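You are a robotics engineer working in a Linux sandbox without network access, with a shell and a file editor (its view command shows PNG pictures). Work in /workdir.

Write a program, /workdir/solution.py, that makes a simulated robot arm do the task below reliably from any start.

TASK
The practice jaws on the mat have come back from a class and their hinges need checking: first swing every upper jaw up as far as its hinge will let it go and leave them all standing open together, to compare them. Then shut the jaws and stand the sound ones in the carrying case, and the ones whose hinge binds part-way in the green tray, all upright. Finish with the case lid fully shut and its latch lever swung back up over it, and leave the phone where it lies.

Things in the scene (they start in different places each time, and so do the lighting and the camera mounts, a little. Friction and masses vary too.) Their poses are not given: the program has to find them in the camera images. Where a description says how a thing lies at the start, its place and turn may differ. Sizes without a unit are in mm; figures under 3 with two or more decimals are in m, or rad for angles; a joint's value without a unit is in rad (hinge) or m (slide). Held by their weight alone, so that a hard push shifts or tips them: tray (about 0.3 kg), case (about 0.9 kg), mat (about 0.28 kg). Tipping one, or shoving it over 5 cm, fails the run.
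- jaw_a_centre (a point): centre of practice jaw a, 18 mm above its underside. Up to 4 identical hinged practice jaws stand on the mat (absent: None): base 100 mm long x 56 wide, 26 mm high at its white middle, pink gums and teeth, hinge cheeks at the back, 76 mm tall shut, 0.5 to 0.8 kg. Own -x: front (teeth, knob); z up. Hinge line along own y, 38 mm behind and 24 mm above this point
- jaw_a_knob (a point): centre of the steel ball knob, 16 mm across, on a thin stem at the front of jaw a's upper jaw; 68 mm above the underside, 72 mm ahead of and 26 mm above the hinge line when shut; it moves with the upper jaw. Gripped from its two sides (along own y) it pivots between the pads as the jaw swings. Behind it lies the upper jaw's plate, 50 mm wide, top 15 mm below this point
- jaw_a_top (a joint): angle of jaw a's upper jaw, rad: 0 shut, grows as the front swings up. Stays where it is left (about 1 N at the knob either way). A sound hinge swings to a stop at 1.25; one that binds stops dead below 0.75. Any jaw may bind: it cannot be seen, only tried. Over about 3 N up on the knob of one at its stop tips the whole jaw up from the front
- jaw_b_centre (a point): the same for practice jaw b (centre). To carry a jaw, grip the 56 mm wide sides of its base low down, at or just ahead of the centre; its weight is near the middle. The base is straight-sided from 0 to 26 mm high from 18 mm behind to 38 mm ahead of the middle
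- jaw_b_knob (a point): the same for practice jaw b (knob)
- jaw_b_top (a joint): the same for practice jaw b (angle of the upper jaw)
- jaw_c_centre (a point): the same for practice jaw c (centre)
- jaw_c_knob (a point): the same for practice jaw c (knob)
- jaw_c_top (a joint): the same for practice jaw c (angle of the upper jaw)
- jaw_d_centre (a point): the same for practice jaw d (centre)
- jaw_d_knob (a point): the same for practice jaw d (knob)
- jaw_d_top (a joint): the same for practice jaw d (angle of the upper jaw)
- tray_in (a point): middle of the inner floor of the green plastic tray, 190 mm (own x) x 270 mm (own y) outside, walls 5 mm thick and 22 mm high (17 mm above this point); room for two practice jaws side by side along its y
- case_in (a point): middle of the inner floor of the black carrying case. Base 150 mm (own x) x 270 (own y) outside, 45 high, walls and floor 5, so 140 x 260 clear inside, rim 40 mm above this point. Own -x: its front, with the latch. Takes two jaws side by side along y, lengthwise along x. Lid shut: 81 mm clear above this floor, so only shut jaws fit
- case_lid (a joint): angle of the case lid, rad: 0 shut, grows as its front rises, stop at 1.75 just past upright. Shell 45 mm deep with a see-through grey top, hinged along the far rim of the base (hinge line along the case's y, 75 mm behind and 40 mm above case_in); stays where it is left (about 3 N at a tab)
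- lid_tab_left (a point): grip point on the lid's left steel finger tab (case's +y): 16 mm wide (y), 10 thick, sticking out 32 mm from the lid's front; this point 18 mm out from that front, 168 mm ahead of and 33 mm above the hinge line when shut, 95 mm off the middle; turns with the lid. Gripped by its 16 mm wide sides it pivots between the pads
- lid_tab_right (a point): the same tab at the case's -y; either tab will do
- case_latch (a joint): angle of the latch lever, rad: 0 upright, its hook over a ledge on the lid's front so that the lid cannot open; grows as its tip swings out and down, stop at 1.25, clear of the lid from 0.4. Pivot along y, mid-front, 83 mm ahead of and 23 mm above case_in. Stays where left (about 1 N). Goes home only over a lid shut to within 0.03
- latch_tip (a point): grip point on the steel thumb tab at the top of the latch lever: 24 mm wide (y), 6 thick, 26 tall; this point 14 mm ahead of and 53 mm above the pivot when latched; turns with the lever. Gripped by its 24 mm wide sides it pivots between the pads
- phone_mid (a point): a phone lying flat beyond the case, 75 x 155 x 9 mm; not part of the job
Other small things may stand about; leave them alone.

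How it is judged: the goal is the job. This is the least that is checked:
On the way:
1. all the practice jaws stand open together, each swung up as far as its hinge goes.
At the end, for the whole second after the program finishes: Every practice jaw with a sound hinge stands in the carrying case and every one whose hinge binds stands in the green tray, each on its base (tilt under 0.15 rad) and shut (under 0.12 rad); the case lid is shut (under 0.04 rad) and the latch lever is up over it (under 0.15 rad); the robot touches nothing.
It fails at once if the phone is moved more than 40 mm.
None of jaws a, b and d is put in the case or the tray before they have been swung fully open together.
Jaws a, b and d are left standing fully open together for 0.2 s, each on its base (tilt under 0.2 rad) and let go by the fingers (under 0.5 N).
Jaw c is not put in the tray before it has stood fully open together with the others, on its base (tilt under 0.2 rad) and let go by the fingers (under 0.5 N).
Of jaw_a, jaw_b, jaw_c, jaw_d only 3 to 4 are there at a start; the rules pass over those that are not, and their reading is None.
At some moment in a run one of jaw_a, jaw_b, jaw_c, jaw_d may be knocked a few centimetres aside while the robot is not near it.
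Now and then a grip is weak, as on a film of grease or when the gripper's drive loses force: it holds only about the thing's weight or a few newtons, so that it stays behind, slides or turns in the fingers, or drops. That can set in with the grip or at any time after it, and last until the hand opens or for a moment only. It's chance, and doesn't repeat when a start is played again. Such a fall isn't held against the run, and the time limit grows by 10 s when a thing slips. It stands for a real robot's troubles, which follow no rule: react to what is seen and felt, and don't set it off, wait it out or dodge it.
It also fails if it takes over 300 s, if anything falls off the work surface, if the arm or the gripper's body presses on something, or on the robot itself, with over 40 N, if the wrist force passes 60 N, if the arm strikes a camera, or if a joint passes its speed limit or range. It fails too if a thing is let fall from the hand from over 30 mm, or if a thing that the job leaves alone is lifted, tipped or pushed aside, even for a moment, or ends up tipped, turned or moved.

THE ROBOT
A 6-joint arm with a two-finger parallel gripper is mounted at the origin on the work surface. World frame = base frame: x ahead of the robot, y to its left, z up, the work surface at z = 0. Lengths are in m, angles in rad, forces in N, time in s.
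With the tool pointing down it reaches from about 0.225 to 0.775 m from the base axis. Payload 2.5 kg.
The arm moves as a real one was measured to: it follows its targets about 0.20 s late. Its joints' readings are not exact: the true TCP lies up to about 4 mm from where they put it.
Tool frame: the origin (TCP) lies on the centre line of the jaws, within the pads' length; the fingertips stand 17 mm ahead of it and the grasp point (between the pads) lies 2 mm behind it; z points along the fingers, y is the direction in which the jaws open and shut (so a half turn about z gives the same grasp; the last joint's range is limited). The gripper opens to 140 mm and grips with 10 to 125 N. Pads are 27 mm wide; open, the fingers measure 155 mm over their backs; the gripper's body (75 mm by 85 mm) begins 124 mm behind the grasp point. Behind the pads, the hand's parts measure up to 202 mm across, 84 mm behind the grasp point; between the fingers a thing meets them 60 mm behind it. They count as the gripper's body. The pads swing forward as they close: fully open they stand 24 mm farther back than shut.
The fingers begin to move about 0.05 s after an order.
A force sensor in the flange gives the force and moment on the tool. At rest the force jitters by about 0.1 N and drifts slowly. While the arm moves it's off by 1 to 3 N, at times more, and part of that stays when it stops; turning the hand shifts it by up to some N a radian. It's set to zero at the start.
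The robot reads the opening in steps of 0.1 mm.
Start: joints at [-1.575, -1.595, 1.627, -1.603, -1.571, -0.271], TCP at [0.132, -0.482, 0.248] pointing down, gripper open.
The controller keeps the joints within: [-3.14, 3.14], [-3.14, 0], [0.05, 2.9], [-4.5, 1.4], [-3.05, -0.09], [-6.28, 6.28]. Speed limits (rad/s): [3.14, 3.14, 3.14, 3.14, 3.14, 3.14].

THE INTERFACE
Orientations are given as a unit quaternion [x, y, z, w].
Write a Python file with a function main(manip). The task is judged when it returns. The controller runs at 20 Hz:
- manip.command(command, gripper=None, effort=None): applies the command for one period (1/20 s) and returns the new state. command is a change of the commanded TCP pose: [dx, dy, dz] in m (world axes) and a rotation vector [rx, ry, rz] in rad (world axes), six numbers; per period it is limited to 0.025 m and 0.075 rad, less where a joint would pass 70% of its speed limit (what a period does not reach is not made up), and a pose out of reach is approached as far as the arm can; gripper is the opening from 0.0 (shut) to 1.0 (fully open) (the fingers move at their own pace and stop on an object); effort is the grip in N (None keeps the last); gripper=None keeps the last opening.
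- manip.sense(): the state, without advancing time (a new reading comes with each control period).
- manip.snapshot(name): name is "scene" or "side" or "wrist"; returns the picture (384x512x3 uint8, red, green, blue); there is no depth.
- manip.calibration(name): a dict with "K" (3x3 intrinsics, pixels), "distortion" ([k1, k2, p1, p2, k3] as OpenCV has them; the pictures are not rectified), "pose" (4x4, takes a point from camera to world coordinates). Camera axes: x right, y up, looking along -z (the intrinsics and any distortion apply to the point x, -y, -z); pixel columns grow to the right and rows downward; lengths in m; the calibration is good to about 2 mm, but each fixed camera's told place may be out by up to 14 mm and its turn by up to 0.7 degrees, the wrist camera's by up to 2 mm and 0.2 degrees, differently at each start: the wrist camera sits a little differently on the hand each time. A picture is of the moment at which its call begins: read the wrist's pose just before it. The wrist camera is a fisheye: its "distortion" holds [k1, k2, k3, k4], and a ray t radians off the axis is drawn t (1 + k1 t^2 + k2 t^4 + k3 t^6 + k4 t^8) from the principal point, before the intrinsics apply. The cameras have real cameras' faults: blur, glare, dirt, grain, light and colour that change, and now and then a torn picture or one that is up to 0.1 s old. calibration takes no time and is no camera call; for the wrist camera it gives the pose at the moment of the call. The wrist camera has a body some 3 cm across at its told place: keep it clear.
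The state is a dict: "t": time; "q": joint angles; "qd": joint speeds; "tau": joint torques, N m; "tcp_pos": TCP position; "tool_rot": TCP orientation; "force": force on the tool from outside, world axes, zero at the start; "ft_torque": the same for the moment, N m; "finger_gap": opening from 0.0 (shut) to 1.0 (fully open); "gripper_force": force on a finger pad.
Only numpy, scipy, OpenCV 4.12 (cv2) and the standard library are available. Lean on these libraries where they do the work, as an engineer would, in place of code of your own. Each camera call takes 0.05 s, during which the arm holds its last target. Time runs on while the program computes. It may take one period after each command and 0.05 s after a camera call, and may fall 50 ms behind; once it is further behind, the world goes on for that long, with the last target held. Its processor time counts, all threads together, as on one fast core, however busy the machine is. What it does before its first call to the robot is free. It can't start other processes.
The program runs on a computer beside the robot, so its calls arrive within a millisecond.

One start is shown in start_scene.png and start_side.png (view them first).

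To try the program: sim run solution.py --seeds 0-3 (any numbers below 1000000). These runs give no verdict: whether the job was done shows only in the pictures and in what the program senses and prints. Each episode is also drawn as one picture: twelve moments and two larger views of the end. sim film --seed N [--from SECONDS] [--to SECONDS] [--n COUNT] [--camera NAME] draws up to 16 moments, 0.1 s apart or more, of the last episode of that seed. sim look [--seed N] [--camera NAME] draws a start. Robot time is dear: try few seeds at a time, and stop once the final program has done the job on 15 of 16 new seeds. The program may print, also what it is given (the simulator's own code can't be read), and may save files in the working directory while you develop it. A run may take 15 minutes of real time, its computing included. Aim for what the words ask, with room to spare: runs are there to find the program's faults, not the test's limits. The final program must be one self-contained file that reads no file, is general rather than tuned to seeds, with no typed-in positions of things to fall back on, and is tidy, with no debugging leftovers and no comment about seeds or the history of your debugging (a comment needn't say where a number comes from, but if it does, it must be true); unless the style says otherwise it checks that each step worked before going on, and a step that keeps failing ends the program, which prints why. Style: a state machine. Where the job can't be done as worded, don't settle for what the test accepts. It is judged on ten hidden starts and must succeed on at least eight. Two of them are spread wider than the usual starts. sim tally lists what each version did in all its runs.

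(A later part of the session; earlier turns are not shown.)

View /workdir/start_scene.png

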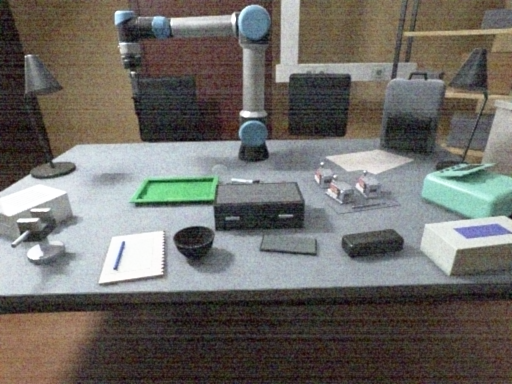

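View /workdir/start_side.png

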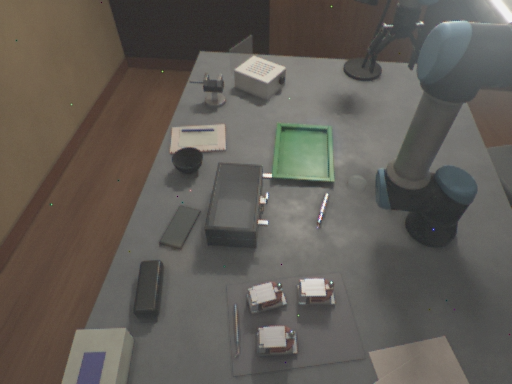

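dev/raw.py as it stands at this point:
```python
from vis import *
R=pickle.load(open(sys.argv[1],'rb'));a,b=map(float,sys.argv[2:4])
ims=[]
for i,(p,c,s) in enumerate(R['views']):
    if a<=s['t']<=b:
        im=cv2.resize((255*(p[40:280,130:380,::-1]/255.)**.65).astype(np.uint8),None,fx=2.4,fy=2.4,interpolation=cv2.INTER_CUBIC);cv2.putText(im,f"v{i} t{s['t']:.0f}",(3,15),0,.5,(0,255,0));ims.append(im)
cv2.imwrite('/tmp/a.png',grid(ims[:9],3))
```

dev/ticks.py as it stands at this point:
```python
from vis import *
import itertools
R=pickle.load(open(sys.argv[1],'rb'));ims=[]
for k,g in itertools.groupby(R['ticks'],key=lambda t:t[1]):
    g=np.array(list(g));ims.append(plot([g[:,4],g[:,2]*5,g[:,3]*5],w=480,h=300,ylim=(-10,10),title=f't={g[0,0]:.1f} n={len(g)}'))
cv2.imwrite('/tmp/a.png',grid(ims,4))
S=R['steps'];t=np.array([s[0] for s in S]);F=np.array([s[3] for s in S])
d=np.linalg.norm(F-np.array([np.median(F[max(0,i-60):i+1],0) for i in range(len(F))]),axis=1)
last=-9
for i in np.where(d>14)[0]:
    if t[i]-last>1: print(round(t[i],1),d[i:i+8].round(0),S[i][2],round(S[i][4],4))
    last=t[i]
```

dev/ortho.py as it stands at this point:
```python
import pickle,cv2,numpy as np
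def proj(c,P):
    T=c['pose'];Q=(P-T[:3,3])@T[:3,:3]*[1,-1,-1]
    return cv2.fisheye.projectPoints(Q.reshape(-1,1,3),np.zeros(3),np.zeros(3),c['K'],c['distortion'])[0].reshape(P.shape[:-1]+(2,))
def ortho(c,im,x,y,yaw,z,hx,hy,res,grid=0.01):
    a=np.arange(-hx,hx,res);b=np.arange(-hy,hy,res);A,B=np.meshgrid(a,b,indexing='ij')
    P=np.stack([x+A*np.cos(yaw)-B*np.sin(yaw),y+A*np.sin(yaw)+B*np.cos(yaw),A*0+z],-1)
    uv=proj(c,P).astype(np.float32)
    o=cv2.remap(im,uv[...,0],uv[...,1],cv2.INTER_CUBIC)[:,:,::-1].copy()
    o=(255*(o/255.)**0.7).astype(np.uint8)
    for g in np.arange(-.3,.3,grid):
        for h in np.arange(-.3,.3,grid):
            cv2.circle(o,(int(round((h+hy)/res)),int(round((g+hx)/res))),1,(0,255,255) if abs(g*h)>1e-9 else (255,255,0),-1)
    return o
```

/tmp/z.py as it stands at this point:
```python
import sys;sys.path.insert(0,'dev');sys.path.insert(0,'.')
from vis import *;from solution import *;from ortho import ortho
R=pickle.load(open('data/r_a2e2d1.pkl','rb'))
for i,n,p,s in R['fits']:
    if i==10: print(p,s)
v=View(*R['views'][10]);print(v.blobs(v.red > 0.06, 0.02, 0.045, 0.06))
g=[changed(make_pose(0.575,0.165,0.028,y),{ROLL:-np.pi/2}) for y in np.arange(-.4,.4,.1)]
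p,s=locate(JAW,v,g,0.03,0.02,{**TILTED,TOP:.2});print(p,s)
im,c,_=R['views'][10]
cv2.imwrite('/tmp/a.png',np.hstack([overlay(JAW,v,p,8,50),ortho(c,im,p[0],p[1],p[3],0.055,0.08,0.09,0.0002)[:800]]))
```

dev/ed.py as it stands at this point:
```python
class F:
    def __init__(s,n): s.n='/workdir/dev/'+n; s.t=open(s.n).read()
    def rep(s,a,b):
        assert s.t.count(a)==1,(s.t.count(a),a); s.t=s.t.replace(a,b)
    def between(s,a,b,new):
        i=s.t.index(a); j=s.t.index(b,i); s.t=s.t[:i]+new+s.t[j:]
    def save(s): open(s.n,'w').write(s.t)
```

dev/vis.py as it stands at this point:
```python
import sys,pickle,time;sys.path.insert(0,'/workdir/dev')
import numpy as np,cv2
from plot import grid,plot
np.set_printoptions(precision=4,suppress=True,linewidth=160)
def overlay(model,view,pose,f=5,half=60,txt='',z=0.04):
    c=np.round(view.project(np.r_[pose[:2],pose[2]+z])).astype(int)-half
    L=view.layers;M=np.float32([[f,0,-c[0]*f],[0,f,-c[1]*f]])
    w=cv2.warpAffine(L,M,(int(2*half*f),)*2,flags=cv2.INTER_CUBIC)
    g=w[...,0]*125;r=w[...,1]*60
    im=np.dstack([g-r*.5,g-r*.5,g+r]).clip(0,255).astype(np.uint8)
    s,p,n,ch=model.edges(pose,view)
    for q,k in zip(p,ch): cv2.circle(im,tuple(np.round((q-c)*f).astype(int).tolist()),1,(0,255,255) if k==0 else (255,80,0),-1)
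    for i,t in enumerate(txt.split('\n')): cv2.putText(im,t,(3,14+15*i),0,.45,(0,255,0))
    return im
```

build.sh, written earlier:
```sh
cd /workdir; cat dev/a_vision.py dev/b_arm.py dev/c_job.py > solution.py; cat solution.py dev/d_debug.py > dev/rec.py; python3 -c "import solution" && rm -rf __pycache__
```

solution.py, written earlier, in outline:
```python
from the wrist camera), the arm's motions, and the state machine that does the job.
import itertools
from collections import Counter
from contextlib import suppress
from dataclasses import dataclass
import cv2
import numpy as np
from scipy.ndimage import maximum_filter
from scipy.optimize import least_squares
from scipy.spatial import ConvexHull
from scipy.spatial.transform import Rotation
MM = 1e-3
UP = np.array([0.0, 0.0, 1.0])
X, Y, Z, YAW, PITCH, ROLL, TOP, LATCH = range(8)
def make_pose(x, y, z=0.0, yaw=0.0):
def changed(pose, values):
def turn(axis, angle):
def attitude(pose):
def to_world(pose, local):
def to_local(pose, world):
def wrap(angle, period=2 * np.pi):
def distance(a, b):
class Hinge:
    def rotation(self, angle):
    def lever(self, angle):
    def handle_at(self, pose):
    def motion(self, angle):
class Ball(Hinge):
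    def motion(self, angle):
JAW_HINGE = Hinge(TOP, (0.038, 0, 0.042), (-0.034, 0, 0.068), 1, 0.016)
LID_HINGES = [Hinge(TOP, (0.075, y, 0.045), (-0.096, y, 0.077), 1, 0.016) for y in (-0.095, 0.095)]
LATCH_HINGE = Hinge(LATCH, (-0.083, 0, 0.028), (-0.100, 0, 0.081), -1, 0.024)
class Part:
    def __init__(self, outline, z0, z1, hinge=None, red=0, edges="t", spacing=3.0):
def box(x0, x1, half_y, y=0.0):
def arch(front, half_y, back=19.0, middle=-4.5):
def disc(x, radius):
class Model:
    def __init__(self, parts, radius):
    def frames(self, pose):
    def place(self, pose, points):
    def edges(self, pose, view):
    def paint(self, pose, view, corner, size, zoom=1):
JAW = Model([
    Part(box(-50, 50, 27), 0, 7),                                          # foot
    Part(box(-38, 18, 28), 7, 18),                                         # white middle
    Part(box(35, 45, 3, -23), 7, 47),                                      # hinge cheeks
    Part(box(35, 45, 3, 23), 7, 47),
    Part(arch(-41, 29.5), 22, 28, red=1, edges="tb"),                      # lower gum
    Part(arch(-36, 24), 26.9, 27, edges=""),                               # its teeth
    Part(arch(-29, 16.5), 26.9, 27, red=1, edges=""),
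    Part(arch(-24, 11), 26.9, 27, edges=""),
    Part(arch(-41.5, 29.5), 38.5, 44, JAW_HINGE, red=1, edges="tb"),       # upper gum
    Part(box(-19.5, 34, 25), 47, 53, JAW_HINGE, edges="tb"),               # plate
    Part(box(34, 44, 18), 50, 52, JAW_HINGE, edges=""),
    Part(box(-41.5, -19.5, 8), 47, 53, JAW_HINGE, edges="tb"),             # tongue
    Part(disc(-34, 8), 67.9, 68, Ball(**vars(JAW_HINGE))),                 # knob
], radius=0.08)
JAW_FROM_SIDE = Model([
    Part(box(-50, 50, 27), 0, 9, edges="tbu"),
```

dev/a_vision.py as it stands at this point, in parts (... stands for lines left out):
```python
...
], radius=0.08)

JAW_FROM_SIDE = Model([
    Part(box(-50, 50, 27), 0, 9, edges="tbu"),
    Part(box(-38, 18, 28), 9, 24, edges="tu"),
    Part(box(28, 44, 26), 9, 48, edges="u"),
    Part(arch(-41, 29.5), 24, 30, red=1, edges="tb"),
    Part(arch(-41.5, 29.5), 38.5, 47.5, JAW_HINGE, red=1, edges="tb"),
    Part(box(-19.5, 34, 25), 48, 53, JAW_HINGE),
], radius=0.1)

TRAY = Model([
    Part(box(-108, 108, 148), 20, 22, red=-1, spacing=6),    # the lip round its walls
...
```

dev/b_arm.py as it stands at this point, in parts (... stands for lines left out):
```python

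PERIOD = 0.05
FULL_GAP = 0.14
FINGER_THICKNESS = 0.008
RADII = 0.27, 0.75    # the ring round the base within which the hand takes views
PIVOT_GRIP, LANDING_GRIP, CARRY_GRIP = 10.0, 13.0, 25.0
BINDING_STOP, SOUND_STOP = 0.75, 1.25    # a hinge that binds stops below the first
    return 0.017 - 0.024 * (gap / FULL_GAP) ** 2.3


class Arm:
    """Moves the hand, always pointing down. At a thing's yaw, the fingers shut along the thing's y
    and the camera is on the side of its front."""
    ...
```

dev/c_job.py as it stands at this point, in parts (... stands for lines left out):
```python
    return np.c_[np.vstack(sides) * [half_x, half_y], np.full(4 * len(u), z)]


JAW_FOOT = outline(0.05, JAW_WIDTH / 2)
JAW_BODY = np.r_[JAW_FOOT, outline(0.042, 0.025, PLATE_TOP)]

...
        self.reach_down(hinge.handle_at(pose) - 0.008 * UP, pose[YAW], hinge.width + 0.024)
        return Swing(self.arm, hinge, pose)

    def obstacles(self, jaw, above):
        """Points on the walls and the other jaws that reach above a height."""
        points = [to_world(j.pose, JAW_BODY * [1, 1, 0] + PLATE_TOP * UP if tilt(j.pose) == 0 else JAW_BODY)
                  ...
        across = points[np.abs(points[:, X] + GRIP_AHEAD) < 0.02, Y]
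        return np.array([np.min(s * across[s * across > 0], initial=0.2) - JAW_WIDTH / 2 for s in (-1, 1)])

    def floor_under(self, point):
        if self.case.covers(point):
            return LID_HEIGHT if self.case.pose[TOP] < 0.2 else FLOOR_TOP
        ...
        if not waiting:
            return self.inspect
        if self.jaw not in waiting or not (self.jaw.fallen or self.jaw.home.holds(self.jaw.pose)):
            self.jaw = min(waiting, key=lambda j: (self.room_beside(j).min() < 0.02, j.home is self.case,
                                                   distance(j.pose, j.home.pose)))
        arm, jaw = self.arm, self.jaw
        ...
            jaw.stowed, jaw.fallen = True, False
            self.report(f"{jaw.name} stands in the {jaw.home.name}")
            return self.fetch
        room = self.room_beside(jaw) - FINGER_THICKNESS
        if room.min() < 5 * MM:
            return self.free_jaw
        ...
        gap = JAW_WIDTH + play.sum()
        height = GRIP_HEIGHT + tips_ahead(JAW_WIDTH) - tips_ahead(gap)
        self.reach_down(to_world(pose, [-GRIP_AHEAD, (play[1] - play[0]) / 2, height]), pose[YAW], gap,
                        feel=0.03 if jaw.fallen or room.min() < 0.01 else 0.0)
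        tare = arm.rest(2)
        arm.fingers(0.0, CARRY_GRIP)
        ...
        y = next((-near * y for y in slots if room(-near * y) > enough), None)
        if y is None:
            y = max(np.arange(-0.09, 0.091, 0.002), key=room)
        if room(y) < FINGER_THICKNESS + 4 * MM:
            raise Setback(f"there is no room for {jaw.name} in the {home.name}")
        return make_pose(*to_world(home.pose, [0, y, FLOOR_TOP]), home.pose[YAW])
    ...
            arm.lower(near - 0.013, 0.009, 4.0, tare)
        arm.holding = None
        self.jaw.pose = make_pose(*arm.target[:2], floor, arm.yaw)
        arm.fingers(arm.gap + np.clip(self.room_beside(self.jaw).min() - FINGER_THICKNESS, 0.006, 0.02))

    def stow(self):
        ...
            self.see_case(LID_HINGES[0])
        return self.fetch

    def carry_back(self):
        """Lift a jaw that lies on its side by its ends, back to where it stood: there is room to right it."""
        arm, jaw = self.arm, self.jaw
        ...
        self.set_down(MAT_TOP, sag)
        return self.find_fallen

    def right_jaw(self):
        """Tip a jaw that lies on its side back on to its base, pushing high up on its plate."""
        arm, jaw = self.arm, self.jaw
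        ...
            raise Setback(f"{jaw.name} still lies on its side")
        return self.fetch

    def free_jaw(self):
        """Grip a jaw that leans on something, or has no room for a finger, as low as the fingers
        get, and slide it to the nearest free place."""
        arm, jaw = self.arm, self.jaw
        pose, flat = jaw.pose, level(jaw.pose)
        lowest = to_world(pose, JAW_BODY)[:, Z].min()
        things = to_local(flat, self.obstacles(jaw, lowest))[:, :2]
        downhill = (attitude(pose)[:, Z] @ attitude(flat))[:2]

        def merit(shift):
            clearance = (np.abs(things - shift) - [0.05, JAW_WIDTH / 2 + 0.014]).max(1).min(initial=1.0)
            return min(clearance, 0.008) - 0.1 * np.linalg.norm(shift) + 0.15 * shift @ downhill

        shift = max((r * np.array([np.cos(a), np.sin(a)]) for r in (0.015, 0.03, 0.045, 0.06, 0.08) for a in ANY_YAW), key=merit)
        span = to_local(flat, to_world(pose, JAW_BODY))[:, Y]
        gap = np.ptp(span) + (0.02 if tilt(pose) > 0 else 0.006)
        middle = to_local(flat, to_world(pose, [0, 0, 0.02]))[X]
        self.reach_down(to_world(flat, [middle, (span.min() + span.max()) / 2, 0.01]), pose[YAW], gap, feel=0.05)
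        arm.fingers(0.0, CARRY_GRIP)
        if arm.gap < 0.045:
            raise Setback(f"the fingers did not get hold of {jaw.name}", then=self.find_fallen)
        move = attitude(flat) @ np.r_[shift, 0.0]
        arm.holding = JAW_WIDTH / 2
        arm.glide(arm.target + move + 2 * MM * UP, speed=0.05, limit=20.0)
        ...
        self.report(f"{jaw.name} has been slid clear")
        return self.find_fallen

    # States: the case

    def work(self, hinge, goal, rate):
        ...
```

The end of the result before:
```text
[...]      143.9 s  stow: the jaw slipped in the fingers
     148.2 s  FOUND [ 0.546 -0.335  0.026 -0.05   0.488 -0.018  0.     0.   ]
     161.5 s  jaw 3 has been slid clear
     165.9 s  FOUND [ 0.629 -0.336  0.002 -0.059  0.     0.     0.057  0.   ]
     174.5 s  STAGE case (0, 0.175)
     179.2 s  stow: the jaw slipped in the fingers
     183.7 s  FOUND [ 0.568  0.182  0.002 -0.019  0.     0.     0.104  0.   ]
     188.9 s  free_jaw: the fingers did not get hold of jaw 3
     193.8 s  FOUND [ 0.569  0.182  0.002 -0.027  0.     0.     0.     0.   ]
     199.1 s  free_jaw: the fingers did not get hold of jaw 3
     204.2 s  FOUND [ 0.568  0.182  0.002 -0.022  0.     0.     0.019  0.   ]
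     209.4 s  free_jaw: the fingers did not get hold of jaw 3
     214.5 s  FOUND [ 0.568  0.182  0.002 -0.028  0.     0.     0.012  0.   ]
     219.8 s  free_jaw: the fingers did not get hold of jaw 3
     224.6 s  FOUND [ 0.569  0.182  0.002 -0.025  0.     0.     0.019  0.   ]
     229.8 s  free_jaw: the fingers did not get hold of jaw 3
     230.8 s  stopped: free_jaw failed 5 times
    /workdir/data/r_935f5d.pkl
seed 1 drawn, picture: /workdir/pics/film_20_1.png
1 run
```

```bash
cd /workdir; python3 dev/raw.py data/r_2d90a1.pkl 40 50; cp /tmp/a.png /tmp/c.png; python3 dev/raw.py data/r_935f5d.pkl 75 92; cp /tmp/a.png /tmp/b.png;  python3 dev/ticks.py data/r_935f5d.pkl 2>/dev/null; python3 - <<'E'
import pickle,numpy as np
np.set_printoptions(precision=4,suppress=True)
R=pickle.load(open('data/r_2d90a1.pkl','rb'))
for s in R['steps'][-14:]: print(round(s[0],2),s[1],s[2],s[3].round(1),round(s[4],4))
R=pickle.load(open('data/r_935f5d.pkl','rb'))
for s in R['steps']:
    if 187.3<s[0]<189 or 84.5<s[0]<86: print(round(s[0],2),s[1],s[2],s[3].round(1),round(s[4],4))
for i,n,p,s in R['fits']:
    if 74<R['views'][i][2]['t']<92: print(i,n,p,round(s,2))
E
```

View /tmp/c.png

View /tmp/b.png

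```text
47.53 [0.5508 0.033  0.17  ] [0.5508 0.033  0.1702] [3.5 2.3 0.6] 0.1161
47.58 [0.5508 0.033  0.1688] [0.5508 0.033  0.1701] [3.5 2.1 0.7] 0.1161
47.63 [0.5508 0.033  0.1654] [0.5508 0.033  0.17  ] [3.5 2.2 1.1] 0.1161
47.68 [0.5508 0.033  0.1602] [0.5508 0.033  0.1694] [3.8 2.1 1.2] 0.1161
47.73 [0.5508 0.033  0.1533] [0.5509 0.033  0.1679] [3.3 2.  1.4] 0.1161
47.78 [0.5508 0.033  0.1453] [0.551  0.033  0.1652] [3.7 2.  1.1] 0.1161
47.83 [0.5508 0.033  0.1363] [0.551  0.033  0.1611] [3.5 1.9 1.4] 0.1161
47.88 [0.5508 0.033  0.1267] [0.5511 0.0329 0.1557] [3.2 2.8 1. ] 0.1161
47.93 [0.5508 0.033  0.1167] [0.5512 0.0329 0.1489] [3.7 2.9 1.2] 0.1161
47.98 [0.5508 0.033  0.1068] [0.5512 0.0329 0.1413] [4.1 2.1 0.6] 0.1161
48.03 [0.5508 0.033  0.0971] [0.5513 0.0329 0.1328] [4.8 1.9 0.9] 0.1161
48.08 [0.5508 0.033  0.0881] [0.5513 0.0329 0.1238] [-4.6  2.4 19.3] 0.1161
48.13 [0.5513 0.0329 0.1021] [0.5562 0.0328 0.1188] [14.5  7.7 78.4] 0.1162
48.13 [0.5513 0.0329 0.1021] [0.5562 0.0328 0.1188] [14.5  7.7 78.4] 0.1162
84.53 [ 0.4229 -0.2552  0.0598] [ 0.4229 -0.2552  0.0615] [-5.  10.3  0.4] 0.1161
84.58 [ 0.4229 -0.2552  0.0594] [ 0.4229 -0.2552  0.0611] [-5.2  9.8  0.5] 0.1161
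84.63 [ 0.4229 -0.2552  0.0589] [ 0.4229 -0.2552  0.0606] [-5.1 10.1  0.6] 0.1161
84.68 [ 0.4229 -0.2552  0.0585] [ 0.4229 -0.2552  0.0602] [-5.2 10.3  0.2] 0.1161
84.73 [ 0.4229 -0.2552  0.058 ] [ 0.4229 -0.2552  0.0598] [-5.4 10.2  0.5] 0.1161
84.78 [ 0.4229 -0.2552  0.0576] [ 0.4229 -0.2552  0.0593] [-5.1 10.1  0.4] 0.1161
84.83 [ 0.4229 -0.2552  0.0571] [ 0.4229 -0.2552  0.0589] [-5.3 10.4  0.3] 0.1161
84.88 [ 0.4229 -0.2552  0.0567] [ 0.4229 -0.2552  0.0584] [-5.1 10.1  0.6] 0.1161
84.93 [ 0.4229 -0.2552  0.0562] [ 0.4229 -0.2552  0.058 ] [-5.2 10.1  0.6] 0.1161
84.98 [ 0.4229 -0.2552  0.0558] [ 0.4229 -0.2552  0.0575] [-4.9 10.   0.3] 0.1161
85.03 [ 0.4229 -0.2552  0.0553] [ 0.4229 -0.2552  0.0571] [-5.  10.3  0.6] 0.1161
85.08 [ 0.4229 -0.2552  0.0549] [ 0.4229 -0.2552  0.0566] [-5.2  9.8  4. ] 0.1161
85.13 [ 0.4229 -0.2552  0.0584] [ 0.4231 -0.2555  0.0564] [-7.  10.2  7.9] 0.1161
85.18 [ 0.4229 -0.2552  0.0584] [ 0.4231 -0.2555  0.0565] [-7.2 10.8  5.6] 0.1161
85.23 [ 0.4229 -0.2552  0.0584] [ 0.423  -0.2553  0.0567] [-5.3 10.3  0.4] 0.1161
85.28 [ 0.4229 -0.2552  0.0566] [ 0.4229 -0.2553  0.0572] [-5.7 10.3  0.2] 0.1161
85.33 [ 0.4229 -0.2552  0.0566] [ 0.423  -0.2553  0.0574] [-5.4 10.2  0.5] 0.1161
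85.38 [ 0.4229 -0.2552  0.0566] [ 0.423  -0.2553  0.0573] [-5.3 10.2  0.4] 0.1161
85.43 [ 0.4229 -0.2552  0.0566] [ 0.4229 -0.2553  0.0571] [-5.5 10.   0.1] 0.1161
85.48 [ 0.4229 -0.2552  0.0566] [ 0.4229 -0.2552  0.0569] [-5.2 10.1  0.2] 0.1161
85.53 [ 0.4229 -0.2552  0.0581] [ 0.4229 -0.2552  0.0568] [-5.1 10.1  0.1] 0.1161
85.58 [ 0.4229 -0.2552  0.0596] [ 0.4229 -0.2552  0.0569] [-5. 10. -0.] 0.1161
85.63 [ 0.4229 -0.2552  0.0596] [ 0.4229 -0.2552  0.0573] [-5.3 10.2  0.1] 0.1161
85.68 [ 0.4229 -0.2552  0.0596] [ 0.4241 -0.2557  0.0587] [12.1 12.  19.3] 0.1064
85.73 [ 0.4229 -0.2552  0.0596] [ 0.4262 -0.2566  0.061 ] [11.5 12.  35.6] 0.0942
85.78 [ 0.4229 -0.2552  0.0596] [ 0.4273 -0.2575  0.0627] [ 7.2  5.1 14.9] 0.0815
85.83 [ 0.4229 -0.2552  0.0596] [ 0.4252 -0.2562  0.0612] [-0.  10.   4.8] 0.0688
85.88 [ 0.4229 -0.2552  0.0596] [ 0.4241 -0.2557  0.0603] [1.9 9.8 3.8] 0.0563
85.93 [ 0.4229 -0.2552  0.0596] [ 0.4238 -0.2557  0.0604] [-2.1 10.7  9.7] 0.0547
85.98 [ 0.4229 -0.2552  0.0596] [ 0.4238 -0.2557  0.0604] [-1.7  9.9  8.9] 0.0547
187.35 [0.569  0.181  0.0753] [0.5691 0.1812 0.0758] [-8.8  4.7  1.8] 0.062
187.4 [0.569  0.181  0.0749] [0.5691 0.1812 0.0757] [-8.4  4.7  1.6] 0.062
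187.45 [0.569  0.181  0.0744] [0.5691 0.1812 0.0755] [-8.5  4.7  1.8] 0.062
187.5 [0.569 0.181 0.074] [0.5691 0.1812 0.0753] [-8.6  4.8  2. ] 0.062
187.55 [0.569  0.181  0.0735] [0.5691 0.1812 0.0751] [-8.6  4.9  1.7] 0.062
187.6 [0.569  0.181  0.0731] [0.5691 0.1812 0.0747] [-8.5  4.8  1.8] 0.062
187.65 [0.569  0.181  0.0726] [0.5691 0.1812 0.0744] [-8.7  4.9  1.8] 0.062
187.7 [0.569  0.181  0.0722] [0.5691 0.1812 0.074 ] [-8.9  4.9  1.9] 0.062
187.75 [0.569  0.181  0.0717] [0.5691 0.1812 0.0735] [-8.9  4.5  1.9] 0.062
187.8 [0.569  0.181  0.0713] [0.5691 0.1812 0.0731] [-9.   4.7  2.3] 0.062
187.85 [0.569  0.181  0.0708] [0.5691 0.1812 0.0727] [-8.7  4.6  1.9] 0.062
187.9 [0.569  0.181  0.0704] [0.5691 0.1812 0.0722] [-9.   4.7  2.2] 0.062
187.95 [0.569  0.181  0.0699] [0.5691 0.1812 0.0718] [-8.8  4.8  2.2] 0.062
188.0 [0.569  0.181  0.0695] [0.5691 0.1812 0.0714] [-9.5  4.9  4.3] 0.062
188.05 [0.569 0.181 0.069] [0.5692 0.1812 0.0711] [-10.2   5.2   7.4] 0.062
188.1 [0.5692 0.1812 0.0731] [0.5693 0.1812 0.0708] [-11.5   5.3  10.7] 0.062
188.15 [0.5692 0.1812 0.0731] [0.5693 0.1813 0.0709] [-11.1   5.    8.1] 0.062
188.2 [0.5692 0.1812 0.0731] [0.5692 0.1814 0.0713] [-9.3  4.7  1.6] 0.062
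188.25 [0.5692 0.1812 0.0711] [0.5691 0.1813 0.0717] [-8.5  4.1 -0.3] 0.062
188.3 [0.5692 0.1812 0.0711] [0.5692 0.1814 0.072 ] [-8.8  3.9 -0.1] 0.062
188.35 [0.5692 0.1812 0.0711] [0.5692 0.1814 0.0719] [-8.8  4.1  0.8] 0.062
188.4 [0.5692 0.1812 0.0711] [0.5692 0.1814 0.0717] [-8.5  4.3  1.2] 0.062
188.45 [0.5692 0.1812 0.0711] [0.5692 0.1814 0.0715] [-8.7  4.   1.7] 0.062
188.5 [0.5692 0.1812 0.0726] [0.5693 0.1814 0.0714] [-9.2  4.   2.3] 0.062
188.55 [0.5692 0.1812 0.0741] [0.5692 0.1814 0.0715] [-8.8  4.   1.1] 0.062
188.6 [0.5692 0.1812 0.0741] [0.5692 0.1814 0.0718] [-8.4  3.8 -0.7] 0.062
188.65 [0.5692 0.1812 0.0741] [0.5692 0.1813 0.0724] [-8.4  3.  -0.3] 0.0521
188.7 [0.5692 0.1812 0.0741] [0.5692 0.1812 0.0729] [-8.4  3.   0.1] 0.0396
188.75 [0.5692 0.1812 0.0741] [0.5692 0.1812 0.0733] [-8.2  2.9  0. ] 0.0271
188.8 [0.5692 0.1812 0.0741] [0.5692 0.1812 0.0736] [-8.6  2.5  0.2] 0.0146
188.85 [0.5692 0.1812 0.0741] [0.5692 0.1812 0.0738] [-8.7  2.9  0. ] 0.0024
188.9 [0.5692 0.1812 0.0741] [0.5692 0.1812 0.0739] [-8.7  2.8  0. ] 0.0
188.95 [0.5692 0.1812 0.0741] [0.5692 0.1812 0.074 ] [-8.4  2.8  0. ] 0.0
15 TRAY [ 0.4421 -0.3596  0.     -0.0283  0.      0.      0.      0.    ] 0.85
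16 JAW_FROM_SIDE [ 0.4244 -0.2293  0.03   -3.1998  0.     -1.5708  0.1031  0.    ] 0.73
17 JAW [ 0.4237 -0.2751  0.0154 -3.0636  0.2045  0.6718 -0.257   0.    ] 0.65
17 JAW_FROM_SIDE [ 0.4397 -0.2349  0.03   -0.0216  0.      1.5708  0.0064  0.    ] 0.74
18 TRAY [ 0.4421 -0.3595  0.     -0.0277  0.      0.      0.      0.    ] 0.85
```

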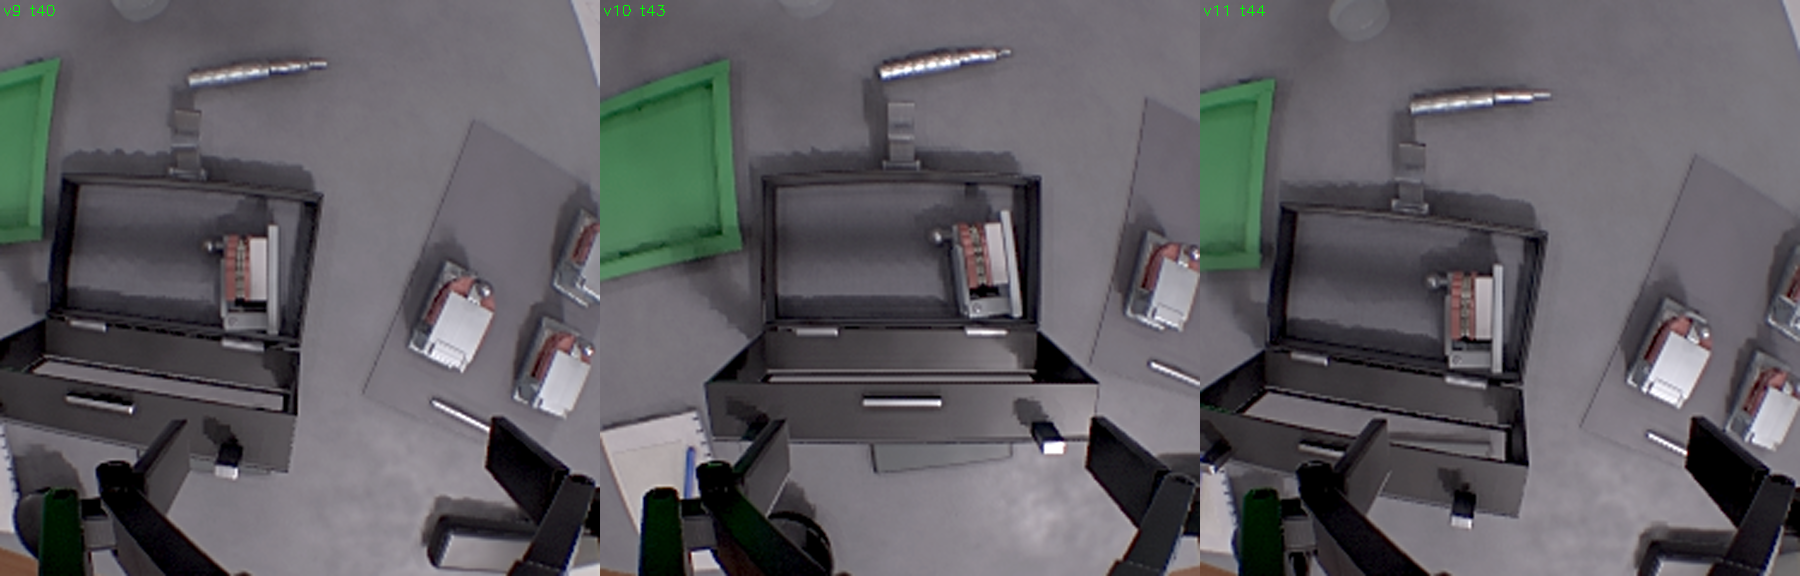

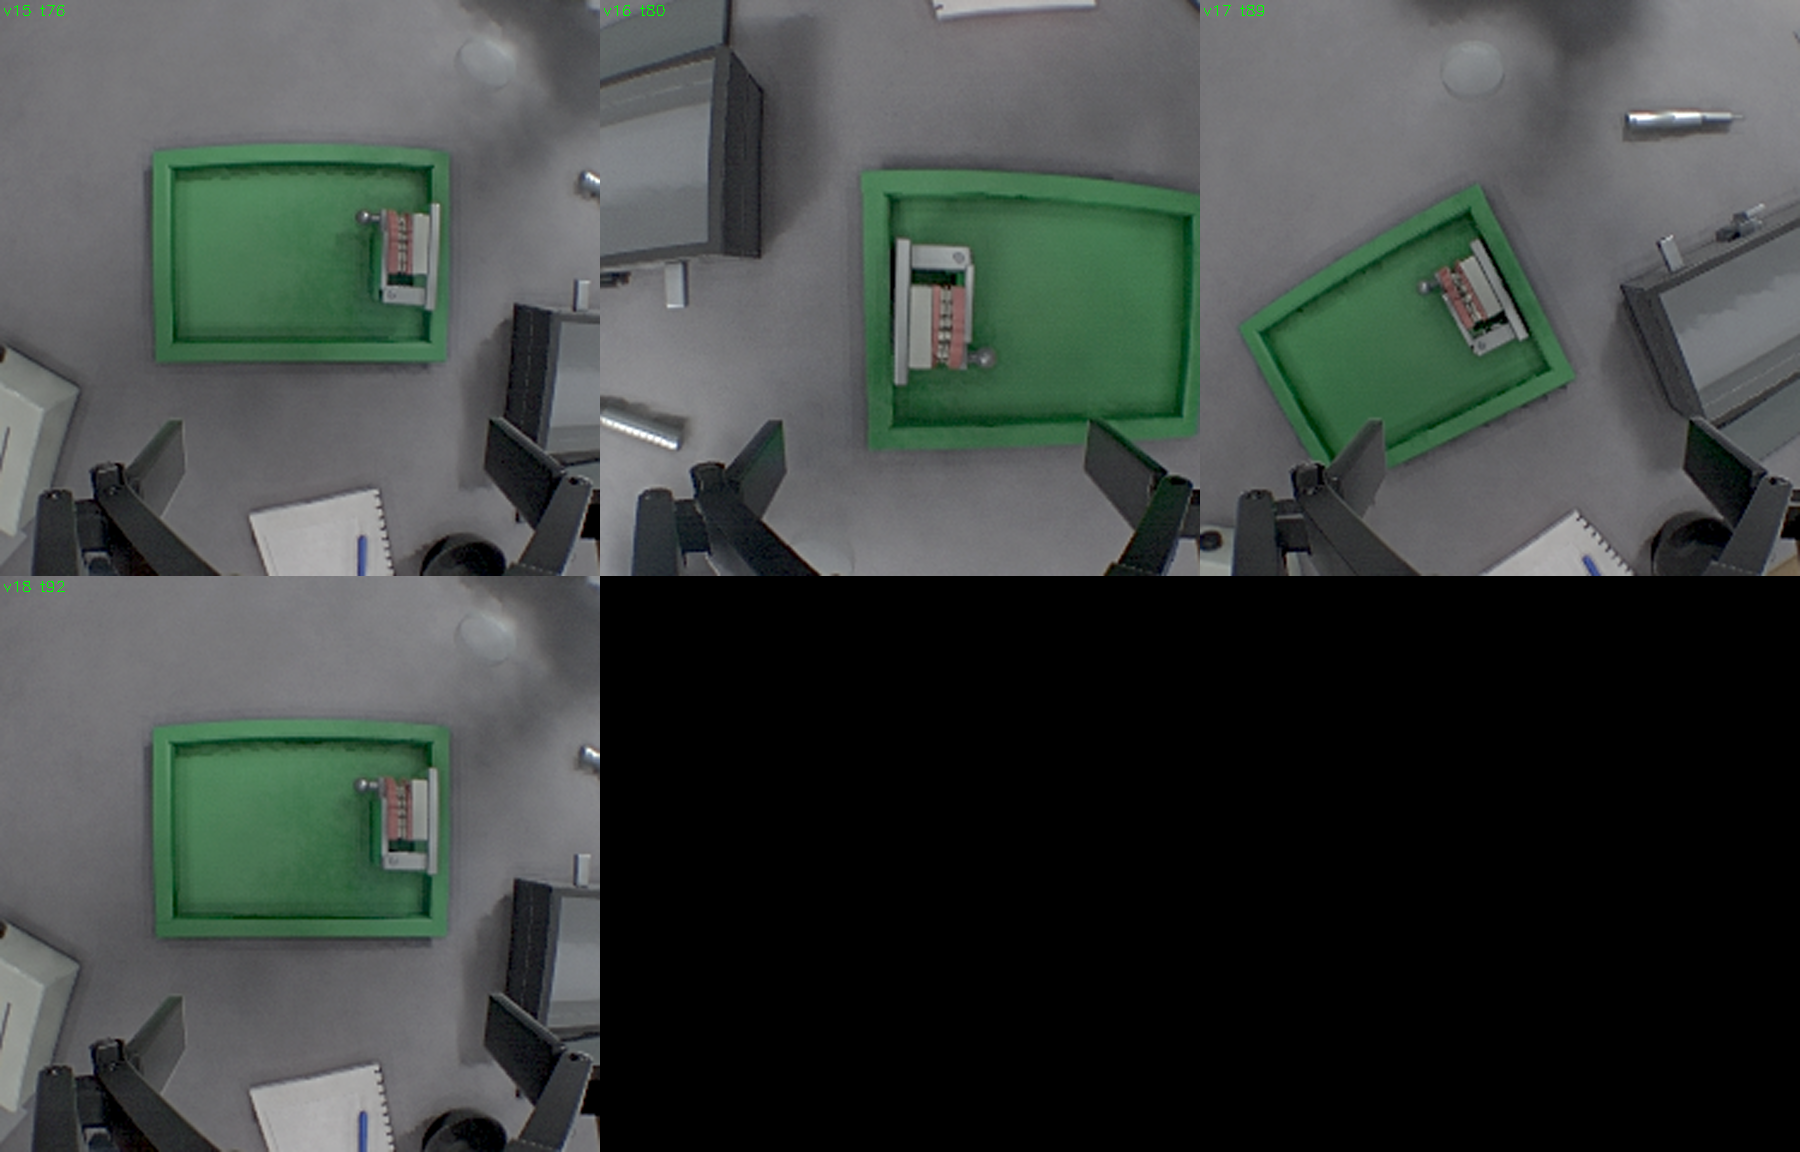

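```bash
cd /workdir; cat > /tmp/z.py <<'E'
import sys;sys.path.insert(0,'dev');sys.path.insert(0,'.')
from ortho import *
from scipy.spatial.transform import Rotation as Ro
R=pickle.load(open('data/r_ce9a27.pkl','rb'))
out=[]
sel=[v for v in R['views'] if v[2]['finger_gap']<.5][1]
for im,c,s in (sel,R['views'][2]):
    res=0.00025;Zs,Ys=np.meshgrid(np.arange(0.03,-0.13,-res),np.arange(-0.11,0.11,res),indexing='ij')
    P=Ro.from_quat(s['tool_rot']).apply(np.stack([Zs*0+0.0135,Ys,Zs],-1).reshape(-1,3))+s['tcp_pos']
    uv=proj(c,P.reshape(Zs.shape+(3,))).astype(np.float32)
    o=(255*(cv2.remap(im,uv[...,0],uv[...,1],cv2.INTER_CUBIC)[:,:,::-1]/255.)**.5).astype(np.uint8).copy()
    for a in range(0,640,40):
        for b in range(0,880,40): cv2.circle(o,(b,a),1,(255,255,0) if a==120 or b==440 else (0,255,255),-1)
    out.append(o)
cv2.imwrite('/tmp/a.png',np.hstack(out))
E
python3 /tmp/z.py; sim film --seed 1 --from 187 --to 188.2 --n 2 --camera scene
```

View /tmp/a.png

```text
picture: /workdir/pics/part_1_1.png
```

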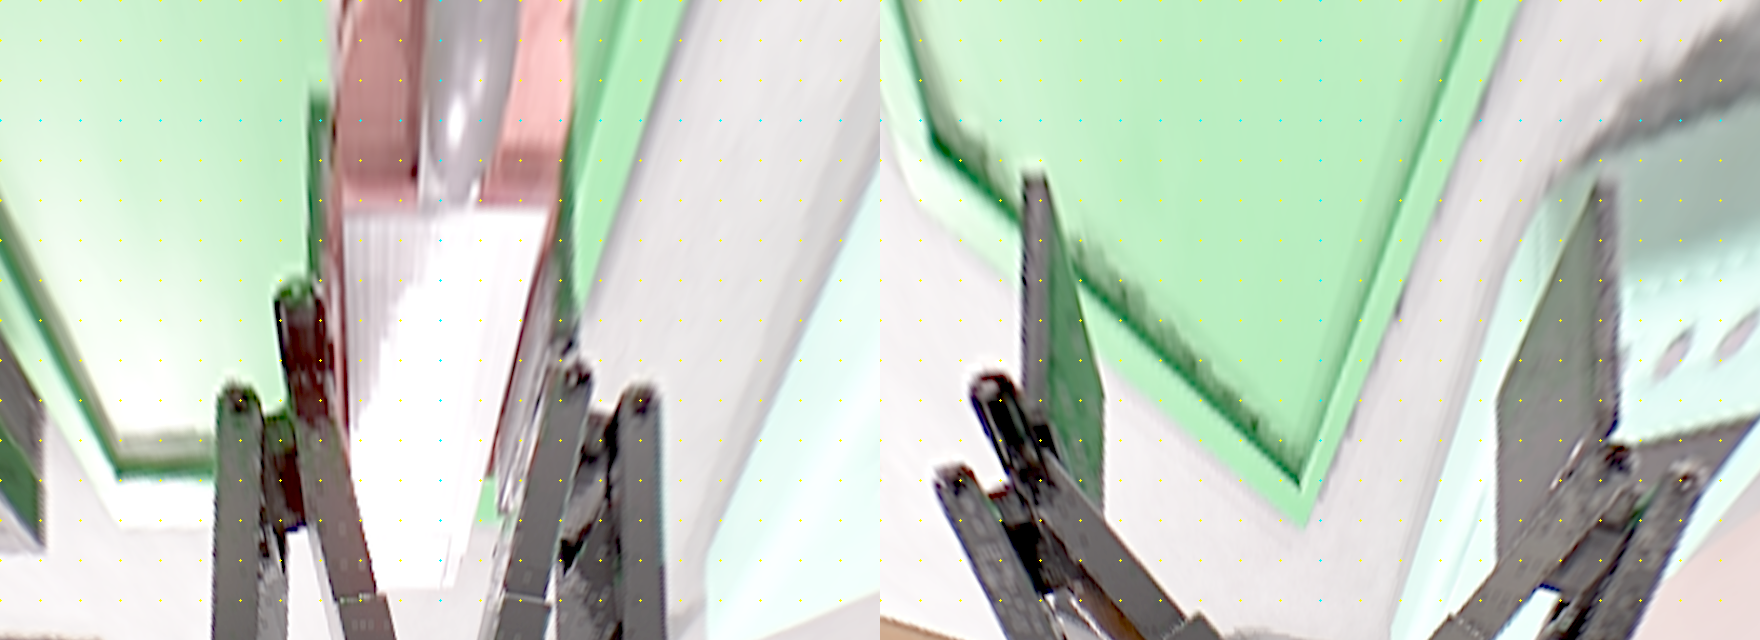

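```bash
cd /workdir; (cat solution.py; cat <<'E'
def main(manip):
    j=Job(manip);j.survey();j.see_case(LID_HINGES[0]);c=j.case.pose;a=j.arm;gap=0.066
    j.travel(to_world(c,[0,0.135+gap/2+0.009,0.115]),c[YAW],gap)
    for off in (0.009,0.012,0.016,0.021,0.027,0.033):
        a.glide(np.r_[to_world(c,[0,0.135+gap/2+off,0])[:2],a.target[Z]]);a.settle()
        hit=a.lower(0.019,0.009,3.0,a.rest(4)); print(off,hit,round(0.09-(a.position[Z]-tips_ahead(gap)+0.0013),4))
        a.rise(a.target[Z]+0.004)
        if not hit: break
E
) > dev/probe3.py; sim run dev/probe3.py --seeds 1
```

```text
seed 1: ran (34.47 s, 1.27 s of it while the program computed)
  peaks (forces smoothed over 0.04 s; joint_speed as a share of its limit): {'wrist_N': 8.07, 'joint_speed': 0.5}
  printed:
    0.009 True 0.0008
    0.012 True 0.0327
    0.016 True 0.0622
    0.021 True 0.0692
    0.027 True 0.0718
    0.033 True 0.0762
seed 1 drawn, picture: /workdir/pics/film_22_1.png
1 run
```

```bash
cd /workdir; python3 - <<'E'
import sys;sys.path.insert(0,'dev')
from ed import F
f=F('a_vision.py')
f.rep('''    Part(box(-50, 50, 27), 0, 9, edges="tbu"),
    Part(box(-38, 18, 28), 9, 24, edges="tu"),
    Part(box(28, 44, 26), 9, 48, edges="u"),
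''','''    Part(box(-50, 50, 27), 0, 9, edges="tbu", spacing=4),
    Part(box(-38, 18, 28), 9, 24, edges="u", spacing=1.5),
    Part(box(28, 44, 26), 9, 48, edges="u", spacing=1.5),
''')
f.rep('''    Part(box(-19.5, 34, 25), 48, 53, JAW_HINGE),
], radius=0.1)''','''    Part(box(-19.5, 34, 25), 48, 53, JAW_HINGE),
    Part(box(-41, -27, 0.1), 61, 75, JAW_HINGE, edges="tbu", spacing=1.5),
], radius=0.1)''')
f.save()
f=F('b_arm.py')
f.rep("FINGER_THICKNESS = 0.008\n","")
f.rep("class Arm:",'''def finger_thickness(height):
    """How far the hand stands out from a pad's face, at a height above the fingertips."""
    return np.interp(height / MM, (0, 30, 33, 60, 76, 100), (8, 8, 11, 14, 31, 35)) * MM


class Arm:''')
f.save()
f=F('c_job.py')
f.between("    def obstacles(self","    def floor_under",'''    def obstacles(self, jaw):
        """Points along the tops of the things that the fingers could meet beside a jaw."""
        case = self.case.pose
        lid = outline(0.075, 0.135, LID_HEIGHT) if case[TOP] < 0.2 else outline(0.03, 0.135, 0.2) + [0.11, 0, 0]
        others = [to_world(j.pose, JAW_BODY if tilt(j.pose) else JAW_FOOT + PLATE_TOP * UP)
                  for j in self.jaws if j is not jaw]
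        return np.vstack([*others, self.case.walls(), self.tray.walls(), to_world(case, lid)])

    def play(self, obstacles, tips, width):
        """How much further the right and the left finger could open, with their tips at a level pose
        on a thing of a width."""
        x, y, z = to_local(tips, obstacles).T
        near = (np.abs(x) < np.where(z < 0.14, 0.02, 0.045)) & (z > -3 * MM)
        free = np.abs(y) - width / 2 - finger_thickness(z)
        return np.array([free[near & (side * y > 0)].min(initial=0.1) for side in (-1, 1)])

    def base_play(self, jaw):
        """The fingers' play when they grip the jaw's base."""
        tips = make_pose(*to_world(level(jaw.pose), [-GRIP_AHEAD, 0, GRIP_HEIGHT]), jaw.pose[YAW])
        return self.play(self.obstacles(jaw), tips, JAW_WIDTH)

''')
f.rep("(self.room_beside(j).min() < 0.02, j.home is self.case,","(self.base_play(j).min() < 0.01, j.home is self.case,")
f.rep("room = self.room_beside(jaw) - FINGER_THICKNESS","room = self.base_play(jaw)")
f.rep("feel=0.03 if jaw.fallen or room.min() < 0.01 else 0.0","feel=0.05 if room.min() < 0.01 else 0.025 * jaw.fallen")
f.rep("np.clip(self.room_beside(self.jaw).min() - FINGER_THICKNESS, 0.006, 0.02)","np.clip(self.base_play(self.jaw).min(), 0.006, 0.02)")
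f.rep("if room(y) < FINGER_THICKNESS + 4 * MM:","if room(y) < 0.016:")
f.between("    def carry_back(self):","    def right_jaw",'''    def seize(self, jaw):
        """Grip a jaw however it lies: across or along it, and as low as there is room for the fingers."""
        arm, body, obstacles = self.arm, to_world(jaw.pose, JAW_BODY), self.obstacles(jaw)
        along = np.copysign(np.pi / 2, wrap(np.arctan2(jaw.pose[Y], jaw.pose[X]) - jaw.pose[YAW]))
        for height, twist in itertools.product((0.014, 0.028, 0.04), (0.0, along)):
            tips = make_pose(*to_world(jaw.pose, JAW_MIDDLE)[:2], body[:, Z].min() + height, jaw.pose[YAW] + twist)
            span = to_local(tips, body)[:, Y]
            tips[:3] = to_world(tips, [0, (span.min() + span.max()) / 2, 0])
            room = self.play(obstacles, tips, np.ptp(span))
            if room.min() > 6 * MM:
                break
        else:
            raise Setback(f"there is no room for the fingers round {jaw.name}")
        play = np.minimum(room / 2, 0.01)
        self.reach_down(to_world(tips, [0, (play[1] - play[0]) / 2, 0]), tips[YAW], np.ptp(span) + play.sum(),
                        feel=0.065 - height)
        arm.fingers(0.0, CARRY_GRIP)
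        if arm.gap < 0.7 * np.ptp(span) - 0.01:
            raise Setback(f"the fingers did not get hold of {jaw.name}", then=self.find_fallen)
        arm.holding = arm.gap - 0.02

    def carry_back(self):
        """Carry a jaw that lies on its side back to where it stood: there is room to right it."""
        arm, jaw = self.arm, self.jaw
        self.seize(jaw)
        sag = arm.target[Z] - to_world(jaw.pose, JAW_BODY)[:, Z].min() - HELD_HEIGHT + 0.015
        goal = to_world(changed(jaw.opened, {ROLL: jaw.pose[ROLL]}), JAW_MIDDLE)
        arm.rise(CARRY_HEIGHT + sag, speed=0.15)
        self.travel(np.r_[goal[:2], arm.target[Z]], arm.yaw + wrap(jaw.opened[YAW] - jaw.pose[YAW]))
        self.set_down(MAT_TOP, sag)
        return self.find_fallen

''')
f.between("    def free_jaw(self):","    # States: the case",'''    def free_jaw(self):
        """Slide a jaw that leans on something, or has no room for a finger, to a free place close by."""
        arm, jaw = self.arm, self.jaw
        flat, downhill = level(jaw.pose), attitude(jaw.pose)[:, Z]
        floor = to_world(jaw.pose, JAW_BODY)[:, Z].min()
        x, y, z = to_local(changed(flat, {Z: floor}), self.obstacles(jaw)).T

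        def merit(shift):
            ahead, aside, _ = shift @ attitude(flat)
            clearance = np.maximum(np.abs(x - ahead) - 0.05, np.abs(y - aside) - JAW_WIDTH / 2 - finger_thickness(z) - 0.006)
            return clearance[z > 0].min(initial=0.008) - 0.1 * np.linalg.norm(shift) + 0.15 * shift @ downhill

        shift = max((turn(Z, a)[:, X] * r for r in (0.015, 0.03, 0.045, 0.06, 0.08) for a in ANY_YAW), key=merit)
        self.seize(jaw)
        arm.glide(arm.target + shift + 3 * MM * UP, speed=0.05, limit=20.0)
        arm.rest(4)
        self.set_down(self.floor_under(arm.position), None)
        jaw.fallen = True
        self.report(f"{jaw.name} has been slid clear")
        return self.find_fallen

''')
f.rep("JAW_FOOT = outline","JAW_MIDDLE = np.array([0, 0, 0.026])\nJAW_FOOT = outline")
f.rep("JAW_MIDDLE = np.array([0, 0, 0.026])","JAW_MIDDLE = 0.026 * UP")
f.save()
E
sh dev/build.sh
cat > /tmp/t5.py <<'E'
import sys;sys.path.insert(0,'dev');sys.path.insert(0,'.')
from vis import *;from solution import *
ims=[]
for f in ('935f5d','2d90a1'):
  R=pickle.load(open(f'data/r_{f}.pkl','rb'))
  for i,n,p,s in R['fits']:
    if n=='JAW_FROM_SIDE' and s>.65:
        v=View(*R['views'][i]);m=to_world(p,[-.012,0,.035])
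        g=[changed(make_pose(*m[:2],p[2],y),{ROLL:r,TOP:t}) for r in(-np.pi/2,np.pi/2) for t in(0,.4) for y in ANY_YAW]
        q,s1=locate(JAW_FROM_SIDE,v,g,.05,.04,{**PLANAR,TOP:.2},keep=6)
        q2,s2=locate(JAW_FROM_SIDE,v,[changed(q,{YAW:q[YAW]+np.pi,ROLL:-q[ROLL]})],.05,.04,{**PLANAR,TOP:.2})
        print(i,q,round(s1,2),round(s2,2));ims.append(overlay(JAW_FROM_SIDE,v,q,2.5,64))
cv2.imwrite('/tmp/a.png',grid(ims,6))
E
python3 /tmp/t5.py
```

View /tmp/a.png

```text
6 [ 0.5863  0.1501  0.03   -0.0407  0.     -1.5708  0.0126  0.    ] 0.74 0.61
9 [ 0.3996  0.3133  0.03   -0.21    0.     -1.5708  0.0093  0.    ] 0.79 0.63
10 [ 0.4001  0.3136  0.03   -0.115   0.     -1.5708  0.0217  0.    ] 0.7 0.52
10 [ 0.4001  0.3136  0.03   -0.115   0.     -1.5708  0.0217  0.    ] 0.7 0.52
14 [ 0.4494 -0.235   0.03   -0.0515  0.      1.5708  0.0426  0.    ] 0.77 0.64
16 [ 0.4467 -0.2303  0.03   -0.0504  0.      1.5708 -0.0031  0.    ] 0.74 0.63
17 [ 0.4397 -0.2349  0.03   -0.0168  0.      1.5708  0.0151  0.    ] 0.76 0.63
19 [ 0.4421 -0.2356  0.03   -0.0747  0.      1.5708  0.0534  0.    ] 0.76 0.62
19 [ 0.4421 -0.2356  0.03   -0.0747  0.      1.5708  0.0534  0.    ] 0.76 0.62
20 [ 0.3997  0.3119  0.03   -0.2004  0.      1.5708 -0.0115  0.    ] 0.84 0.69
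21 [ 0.3995  0.3066  0.03   -0.3094  0.      1.5708 -0.005   0.    ] 0.69 0.52
21 [ 0.3995  0.3066  0.03   -0.3094  0.      1.5708 -0.005   0.    ] 0.69 0.52
9 [0.5469 0.0581 0.03   0.165  0.     1.5708 0.0342 0.    ] 0.7 0.63
11 [0.5465 0.0587 0.03   0.1665 0.     1.5708 0.0337 0.    ] 0.78 0.73
```

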